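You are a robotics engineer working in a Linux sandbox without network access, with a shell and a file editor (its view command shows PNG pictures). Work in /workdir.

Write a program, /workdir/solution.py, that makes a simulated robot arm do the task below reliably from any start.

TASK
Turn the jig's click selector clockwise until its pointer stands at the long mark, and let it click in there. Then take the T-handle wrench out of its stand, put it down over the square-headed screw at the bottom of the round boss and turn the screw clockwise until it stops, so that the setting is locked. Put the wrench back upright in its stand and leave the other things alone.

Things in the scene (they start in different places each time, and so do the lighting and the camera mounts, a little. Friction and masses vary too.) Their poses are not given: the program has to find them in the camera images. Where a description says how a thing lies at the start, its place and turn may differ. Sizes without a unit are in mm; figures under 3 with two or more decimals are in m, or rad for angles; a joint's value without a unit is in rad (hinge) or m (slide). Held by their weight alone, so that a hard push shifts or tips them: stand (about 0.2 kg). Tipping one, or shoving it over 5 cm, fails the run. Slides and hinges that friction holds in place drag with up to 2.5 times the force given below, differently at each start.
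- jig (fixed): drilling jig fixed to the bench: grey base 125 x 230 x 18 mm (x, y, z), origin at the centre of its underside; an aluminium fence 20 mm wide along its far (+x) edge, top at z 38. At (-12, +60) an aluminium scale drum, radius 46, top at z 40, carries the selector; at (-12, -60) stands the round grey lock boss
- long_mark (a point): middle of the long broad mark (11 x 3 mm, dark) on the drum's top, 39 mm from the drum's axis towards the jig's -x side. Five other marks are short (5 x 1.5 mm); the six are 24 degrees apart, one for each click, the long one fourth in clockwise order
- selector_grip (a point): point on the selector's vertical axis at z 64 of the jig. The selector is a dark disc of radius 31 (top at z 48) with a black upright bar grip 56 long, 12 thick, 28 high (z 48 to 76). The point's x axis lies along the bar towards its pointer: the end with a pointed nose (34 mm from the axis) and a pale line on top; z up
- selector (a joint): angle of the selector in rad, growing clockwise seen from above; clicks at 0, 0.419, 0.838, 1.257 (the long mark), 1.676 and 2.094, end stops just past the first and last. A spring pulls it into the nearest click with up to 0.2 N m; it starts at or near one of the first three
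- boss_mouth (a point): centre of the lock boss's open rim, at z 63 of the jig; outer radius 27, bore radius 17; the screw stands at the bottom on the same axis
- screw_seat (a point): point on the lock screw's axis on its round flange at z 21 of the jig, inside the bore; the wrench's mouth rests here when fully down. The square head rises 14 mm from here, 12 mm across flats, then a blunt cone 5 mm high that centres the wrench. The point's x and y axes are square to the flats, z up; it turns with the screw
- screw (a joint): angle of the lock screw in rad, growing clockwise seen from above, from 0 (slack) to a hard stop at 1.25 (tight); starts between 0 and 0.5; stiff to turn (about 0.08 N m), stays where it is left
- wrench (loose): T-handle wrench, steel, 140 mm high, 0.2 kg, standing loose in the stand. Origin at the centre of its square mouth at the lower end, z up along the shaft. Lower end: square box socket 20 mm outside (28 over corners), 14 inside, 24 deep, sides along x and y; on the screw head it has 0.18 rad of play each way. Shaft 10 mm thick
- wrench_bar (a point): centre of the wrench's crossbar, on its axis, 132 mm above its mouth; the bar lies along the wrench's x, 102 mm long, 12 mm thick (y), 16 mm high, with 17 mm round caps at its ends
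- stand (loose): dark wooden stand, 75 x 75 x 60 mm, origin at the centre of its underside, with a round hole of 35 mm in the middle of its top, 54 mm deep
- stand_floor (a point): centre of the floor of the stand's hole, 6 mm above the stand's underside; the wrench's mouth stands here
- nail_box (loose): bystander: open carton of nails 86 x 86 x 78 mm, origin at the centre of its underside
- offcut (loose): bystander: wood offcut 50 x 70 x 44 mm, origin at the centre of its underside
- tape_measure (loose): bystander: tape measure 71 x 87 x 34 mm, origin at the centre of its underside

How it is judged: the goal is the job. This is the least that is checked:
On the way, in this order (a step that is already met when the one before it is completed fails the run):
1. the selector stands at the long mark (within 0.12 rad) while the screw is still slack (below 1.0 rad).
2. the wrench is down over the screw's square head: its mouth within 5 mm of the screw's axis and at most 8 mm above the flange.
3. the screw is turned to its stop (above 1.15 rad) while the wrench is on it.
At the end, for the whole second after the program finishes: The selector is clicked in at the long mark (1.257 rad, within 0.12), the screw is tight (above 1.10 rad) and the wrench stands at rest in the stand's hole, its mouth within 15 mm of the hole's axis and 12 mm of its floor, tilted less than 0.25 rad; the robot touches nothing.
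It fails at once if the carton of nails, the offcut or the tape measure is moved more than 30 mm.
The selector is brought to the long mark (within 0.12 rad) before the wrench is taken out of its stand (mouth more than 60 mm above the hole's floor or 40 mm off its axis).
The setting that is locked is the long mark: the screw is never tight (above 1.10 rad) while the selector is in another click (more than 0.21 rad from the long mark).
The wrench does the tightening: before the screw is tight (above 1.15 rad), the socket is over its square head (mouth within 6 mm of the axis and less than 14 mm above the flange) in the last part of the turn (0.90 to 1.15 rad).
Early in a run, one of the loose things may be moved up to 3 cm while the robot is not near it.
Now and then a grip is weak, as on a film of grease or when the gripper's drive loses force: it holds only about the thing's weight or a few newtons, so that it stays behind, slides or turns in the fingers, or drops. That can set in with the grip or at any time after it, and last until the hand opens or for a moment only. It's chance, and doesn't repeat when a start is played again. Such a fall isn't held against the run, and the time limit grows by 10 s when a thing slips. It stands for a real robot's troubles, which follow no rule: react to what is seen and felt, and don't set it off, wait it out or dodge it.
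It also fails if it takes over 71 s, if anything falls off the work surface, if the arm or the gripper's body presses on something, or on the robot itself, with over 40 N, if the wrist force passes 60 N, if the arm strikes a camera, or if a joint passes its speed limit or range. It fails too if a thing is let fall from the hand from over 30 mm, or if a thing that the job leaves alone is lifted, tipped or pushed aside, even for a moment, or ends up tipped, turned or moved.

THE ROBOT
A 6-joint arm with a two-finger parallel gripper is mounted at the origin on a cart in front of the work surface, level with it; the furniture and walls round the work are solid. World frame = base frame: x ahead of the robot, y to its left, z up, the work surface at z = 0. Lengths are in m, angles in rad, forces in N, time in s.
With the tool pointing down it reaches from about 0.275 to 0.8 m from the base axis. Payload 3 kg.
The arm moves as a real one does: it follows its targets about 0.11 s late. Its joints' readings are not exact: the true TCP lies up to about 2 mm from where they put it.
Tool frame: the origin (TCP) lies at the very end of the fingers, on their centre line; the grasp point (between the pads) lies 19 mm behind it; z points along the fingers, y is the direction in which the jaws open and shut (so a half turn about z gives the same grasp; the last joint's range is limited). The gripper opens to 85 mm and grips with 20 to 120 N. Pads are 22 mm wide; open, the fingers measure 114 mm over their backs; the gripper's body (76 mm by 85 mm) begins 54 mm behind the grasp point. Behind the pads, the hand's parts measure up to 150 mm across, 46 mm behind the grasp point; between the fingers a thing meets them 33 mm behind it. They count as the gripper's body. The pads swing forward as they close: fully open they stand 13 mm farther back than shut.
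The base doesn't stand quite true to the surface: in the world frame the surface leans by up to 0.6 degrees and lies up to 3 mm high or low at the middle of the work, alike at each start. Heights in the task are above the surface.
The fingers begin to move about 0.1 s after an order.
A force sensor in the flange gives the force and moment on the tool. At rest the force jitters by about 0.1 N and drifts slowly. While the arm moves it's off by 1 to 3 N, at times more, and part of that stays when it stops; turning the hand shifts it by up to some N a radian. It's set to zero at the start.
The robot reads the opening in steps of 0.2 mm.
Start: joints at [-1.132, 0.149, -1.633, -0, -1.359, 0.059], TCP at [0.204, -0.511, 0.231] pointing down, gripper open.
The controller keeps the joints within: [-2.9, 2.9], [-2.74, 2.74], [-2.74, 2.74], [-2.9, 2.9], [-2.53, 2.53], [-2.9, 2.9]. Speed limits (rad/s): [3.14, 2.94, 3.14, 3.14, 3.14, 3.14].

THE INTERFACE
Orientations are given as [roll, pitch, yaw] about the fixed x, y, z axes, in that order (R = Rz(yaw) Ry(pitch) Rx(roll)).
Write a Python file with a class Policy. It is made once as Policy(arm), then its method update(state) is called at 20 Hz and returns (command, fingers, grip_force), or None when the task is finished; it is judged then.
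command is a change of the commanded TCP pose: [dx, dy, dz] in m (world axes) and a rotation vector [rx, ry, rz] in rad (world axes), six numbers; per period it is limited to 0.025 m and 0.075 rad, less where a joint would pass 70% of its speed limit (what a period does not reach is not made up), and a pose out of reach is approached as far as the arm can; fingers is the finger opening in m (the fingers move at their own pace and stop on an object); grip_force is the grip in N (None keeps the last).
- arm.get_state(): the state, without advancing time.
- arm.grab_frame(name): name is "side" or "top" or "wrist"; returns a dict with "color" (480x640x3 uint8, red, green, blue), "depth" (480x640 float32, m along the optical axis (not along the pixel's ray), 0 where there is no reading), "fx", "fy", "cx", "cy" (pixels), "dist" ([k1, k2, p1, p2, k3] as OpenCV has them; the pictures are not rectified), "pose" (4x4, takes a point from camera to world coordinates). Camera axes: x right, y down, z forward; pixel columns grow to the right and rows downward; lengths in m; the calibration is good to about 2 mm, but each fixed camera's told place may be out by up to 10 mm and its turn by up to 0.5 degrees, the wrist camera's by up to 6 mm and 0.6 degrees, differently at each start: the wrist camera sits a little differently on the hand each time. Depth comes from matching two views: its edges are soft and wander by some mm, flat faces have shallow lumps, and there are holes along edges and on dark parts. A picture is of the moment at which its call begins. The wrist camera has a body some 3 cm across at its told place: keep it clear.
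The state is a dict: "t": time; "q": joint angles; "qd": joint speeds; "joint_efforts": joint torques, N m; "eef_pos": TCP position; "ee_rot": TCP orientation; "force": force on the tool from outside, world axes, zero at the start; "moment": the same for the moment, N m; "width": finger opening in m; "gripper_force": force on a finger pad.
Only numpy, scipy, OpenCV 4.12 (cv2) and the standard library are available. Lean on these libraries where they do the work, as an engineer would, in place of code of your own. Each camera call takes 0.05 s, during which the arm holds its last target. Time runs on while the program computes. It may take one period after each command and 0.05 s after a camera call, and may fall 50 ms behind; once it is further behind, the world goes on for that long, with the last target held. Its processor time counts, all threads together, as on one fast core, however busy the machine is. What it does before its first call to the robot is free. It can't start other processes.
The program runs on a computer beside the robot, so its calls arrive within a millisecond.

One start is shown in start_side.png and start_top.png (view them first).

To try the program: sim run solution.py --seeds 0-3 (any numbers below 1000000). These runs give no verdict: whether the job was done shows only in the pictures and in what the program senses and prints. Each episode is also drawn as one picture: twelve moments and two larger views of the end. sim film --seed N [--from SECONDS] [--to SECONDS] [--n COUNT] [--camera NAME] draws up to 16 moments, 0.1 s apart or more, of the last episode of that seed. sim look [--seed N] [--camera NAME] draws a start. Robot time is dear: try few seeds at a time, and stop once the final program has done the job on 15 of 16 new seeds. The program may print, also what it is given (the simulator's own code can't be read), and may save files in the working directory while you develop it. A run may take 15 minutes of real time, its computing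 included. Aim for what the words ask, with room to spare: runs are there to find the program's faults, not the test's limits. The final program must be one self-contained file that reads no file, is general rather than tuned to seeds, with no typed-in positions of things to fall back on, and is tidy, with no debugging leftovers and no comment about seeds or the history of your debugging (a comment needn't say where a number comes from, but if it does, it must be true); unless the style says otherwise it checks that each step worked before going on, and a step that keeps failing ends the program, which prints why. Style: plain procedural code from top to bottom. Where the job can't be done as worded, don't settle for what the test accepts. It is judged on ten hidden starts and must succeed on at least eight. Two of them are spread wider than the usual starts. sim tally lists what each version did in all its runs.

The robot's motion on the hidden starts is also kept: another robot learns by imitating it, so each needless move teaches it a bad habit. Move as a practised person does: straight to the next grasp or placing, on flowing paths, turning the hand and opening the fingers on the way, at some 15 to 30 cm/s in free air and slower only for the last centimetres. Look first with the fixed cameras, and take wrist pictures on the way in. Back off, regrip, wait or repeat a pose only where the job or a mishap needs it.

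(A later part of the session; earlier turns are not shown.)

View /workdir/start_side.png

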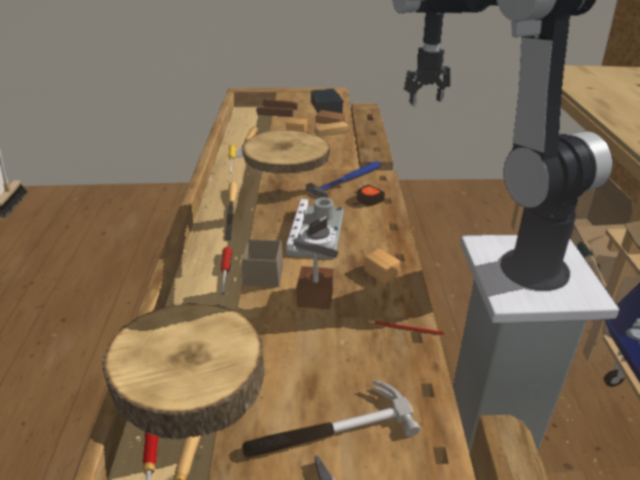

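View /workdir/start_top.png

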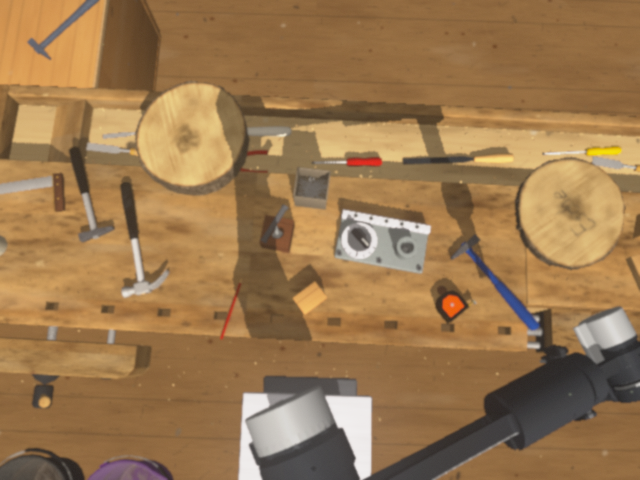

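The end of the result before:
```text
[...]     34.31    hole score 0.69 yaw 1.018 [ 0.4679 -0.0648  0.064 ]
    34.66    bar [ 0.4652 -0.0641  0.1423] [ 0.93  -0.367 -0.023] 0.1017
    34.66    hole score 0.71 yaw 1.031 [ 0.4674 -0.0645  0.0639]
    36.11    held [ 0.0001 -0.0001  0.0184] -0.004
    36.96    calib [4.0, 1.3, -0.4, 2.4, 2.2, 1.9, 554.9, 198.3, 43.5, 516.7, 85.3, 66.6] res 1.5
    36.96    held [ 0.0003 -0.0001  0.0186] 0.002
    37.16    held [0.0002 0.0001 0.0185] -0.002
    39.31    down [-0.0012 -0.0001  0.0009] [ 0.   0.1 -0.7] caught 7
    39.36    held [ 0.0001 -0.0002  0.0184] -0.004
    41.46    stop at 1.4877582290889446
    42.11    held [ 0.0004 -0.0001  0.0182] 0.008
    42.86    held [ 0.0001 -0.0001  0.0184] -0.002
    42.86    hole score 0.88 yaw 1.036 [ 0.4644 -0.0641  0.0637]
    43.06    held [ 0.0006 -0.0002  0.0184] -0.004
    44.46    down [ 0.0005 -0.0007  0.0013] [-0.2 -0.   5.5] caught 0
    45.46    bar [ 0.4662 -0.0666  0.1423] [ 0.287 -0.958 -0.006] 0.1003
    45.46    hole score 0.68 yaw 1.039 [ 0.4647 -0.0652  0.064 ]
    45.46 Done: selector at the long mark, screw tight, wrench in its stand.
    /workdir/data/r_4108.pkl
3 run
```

```bash
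cd /workdir; sim film --seed 1 --from 11.5 --to 26.5 --n 16 --camera wrist;  sim film --seed 0 --from 11 --to 13 --n 4 --camera wrist; sim film --seed 2 --from 15 --to 31 --n 16 --camera side; ulimit -f; ls -la data | head
```

```text
picture: /workdir/pics/part_0_1.png
picture: /workdir/pics/part_1_0.png
picture: /workdir/pics/part_2_2.png
unlimited
total 487968
drwxr-xr-x 2 agent agent     4096 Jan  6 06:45 .
drwxr-xr-x 5 agent agent     4096 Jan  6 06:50 ..
-rw-r--r-- 1 agent agent 34530760 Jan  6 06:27 e_0.520_-0.170.pkl
-rw-r--r-- 1 agent agent 34530760 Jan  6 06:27 e_0.540_0.165.pkl
-rw-r--r-- 1 agent agent 34530760 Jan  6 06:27 e_0.555_0.140.pkl
-rw-r--r-- 1 agent agent 32501624 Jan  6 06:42 r_1193.pkl
-rw-r--r-- 1 agent agent 32473059 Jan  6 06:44 r_1750.pkl
-rw-r--r-- 1 agent agent 32488332 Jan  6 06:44 r_2235.pkl
-rw-r--r-- 1 agent agent 32512682 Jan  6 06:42 r_2498.pkl
```

View /workdir/pics/part_0_1.png

View /workdir/pics/part_1_0.png

View /workdir/pics/part_2_2.png

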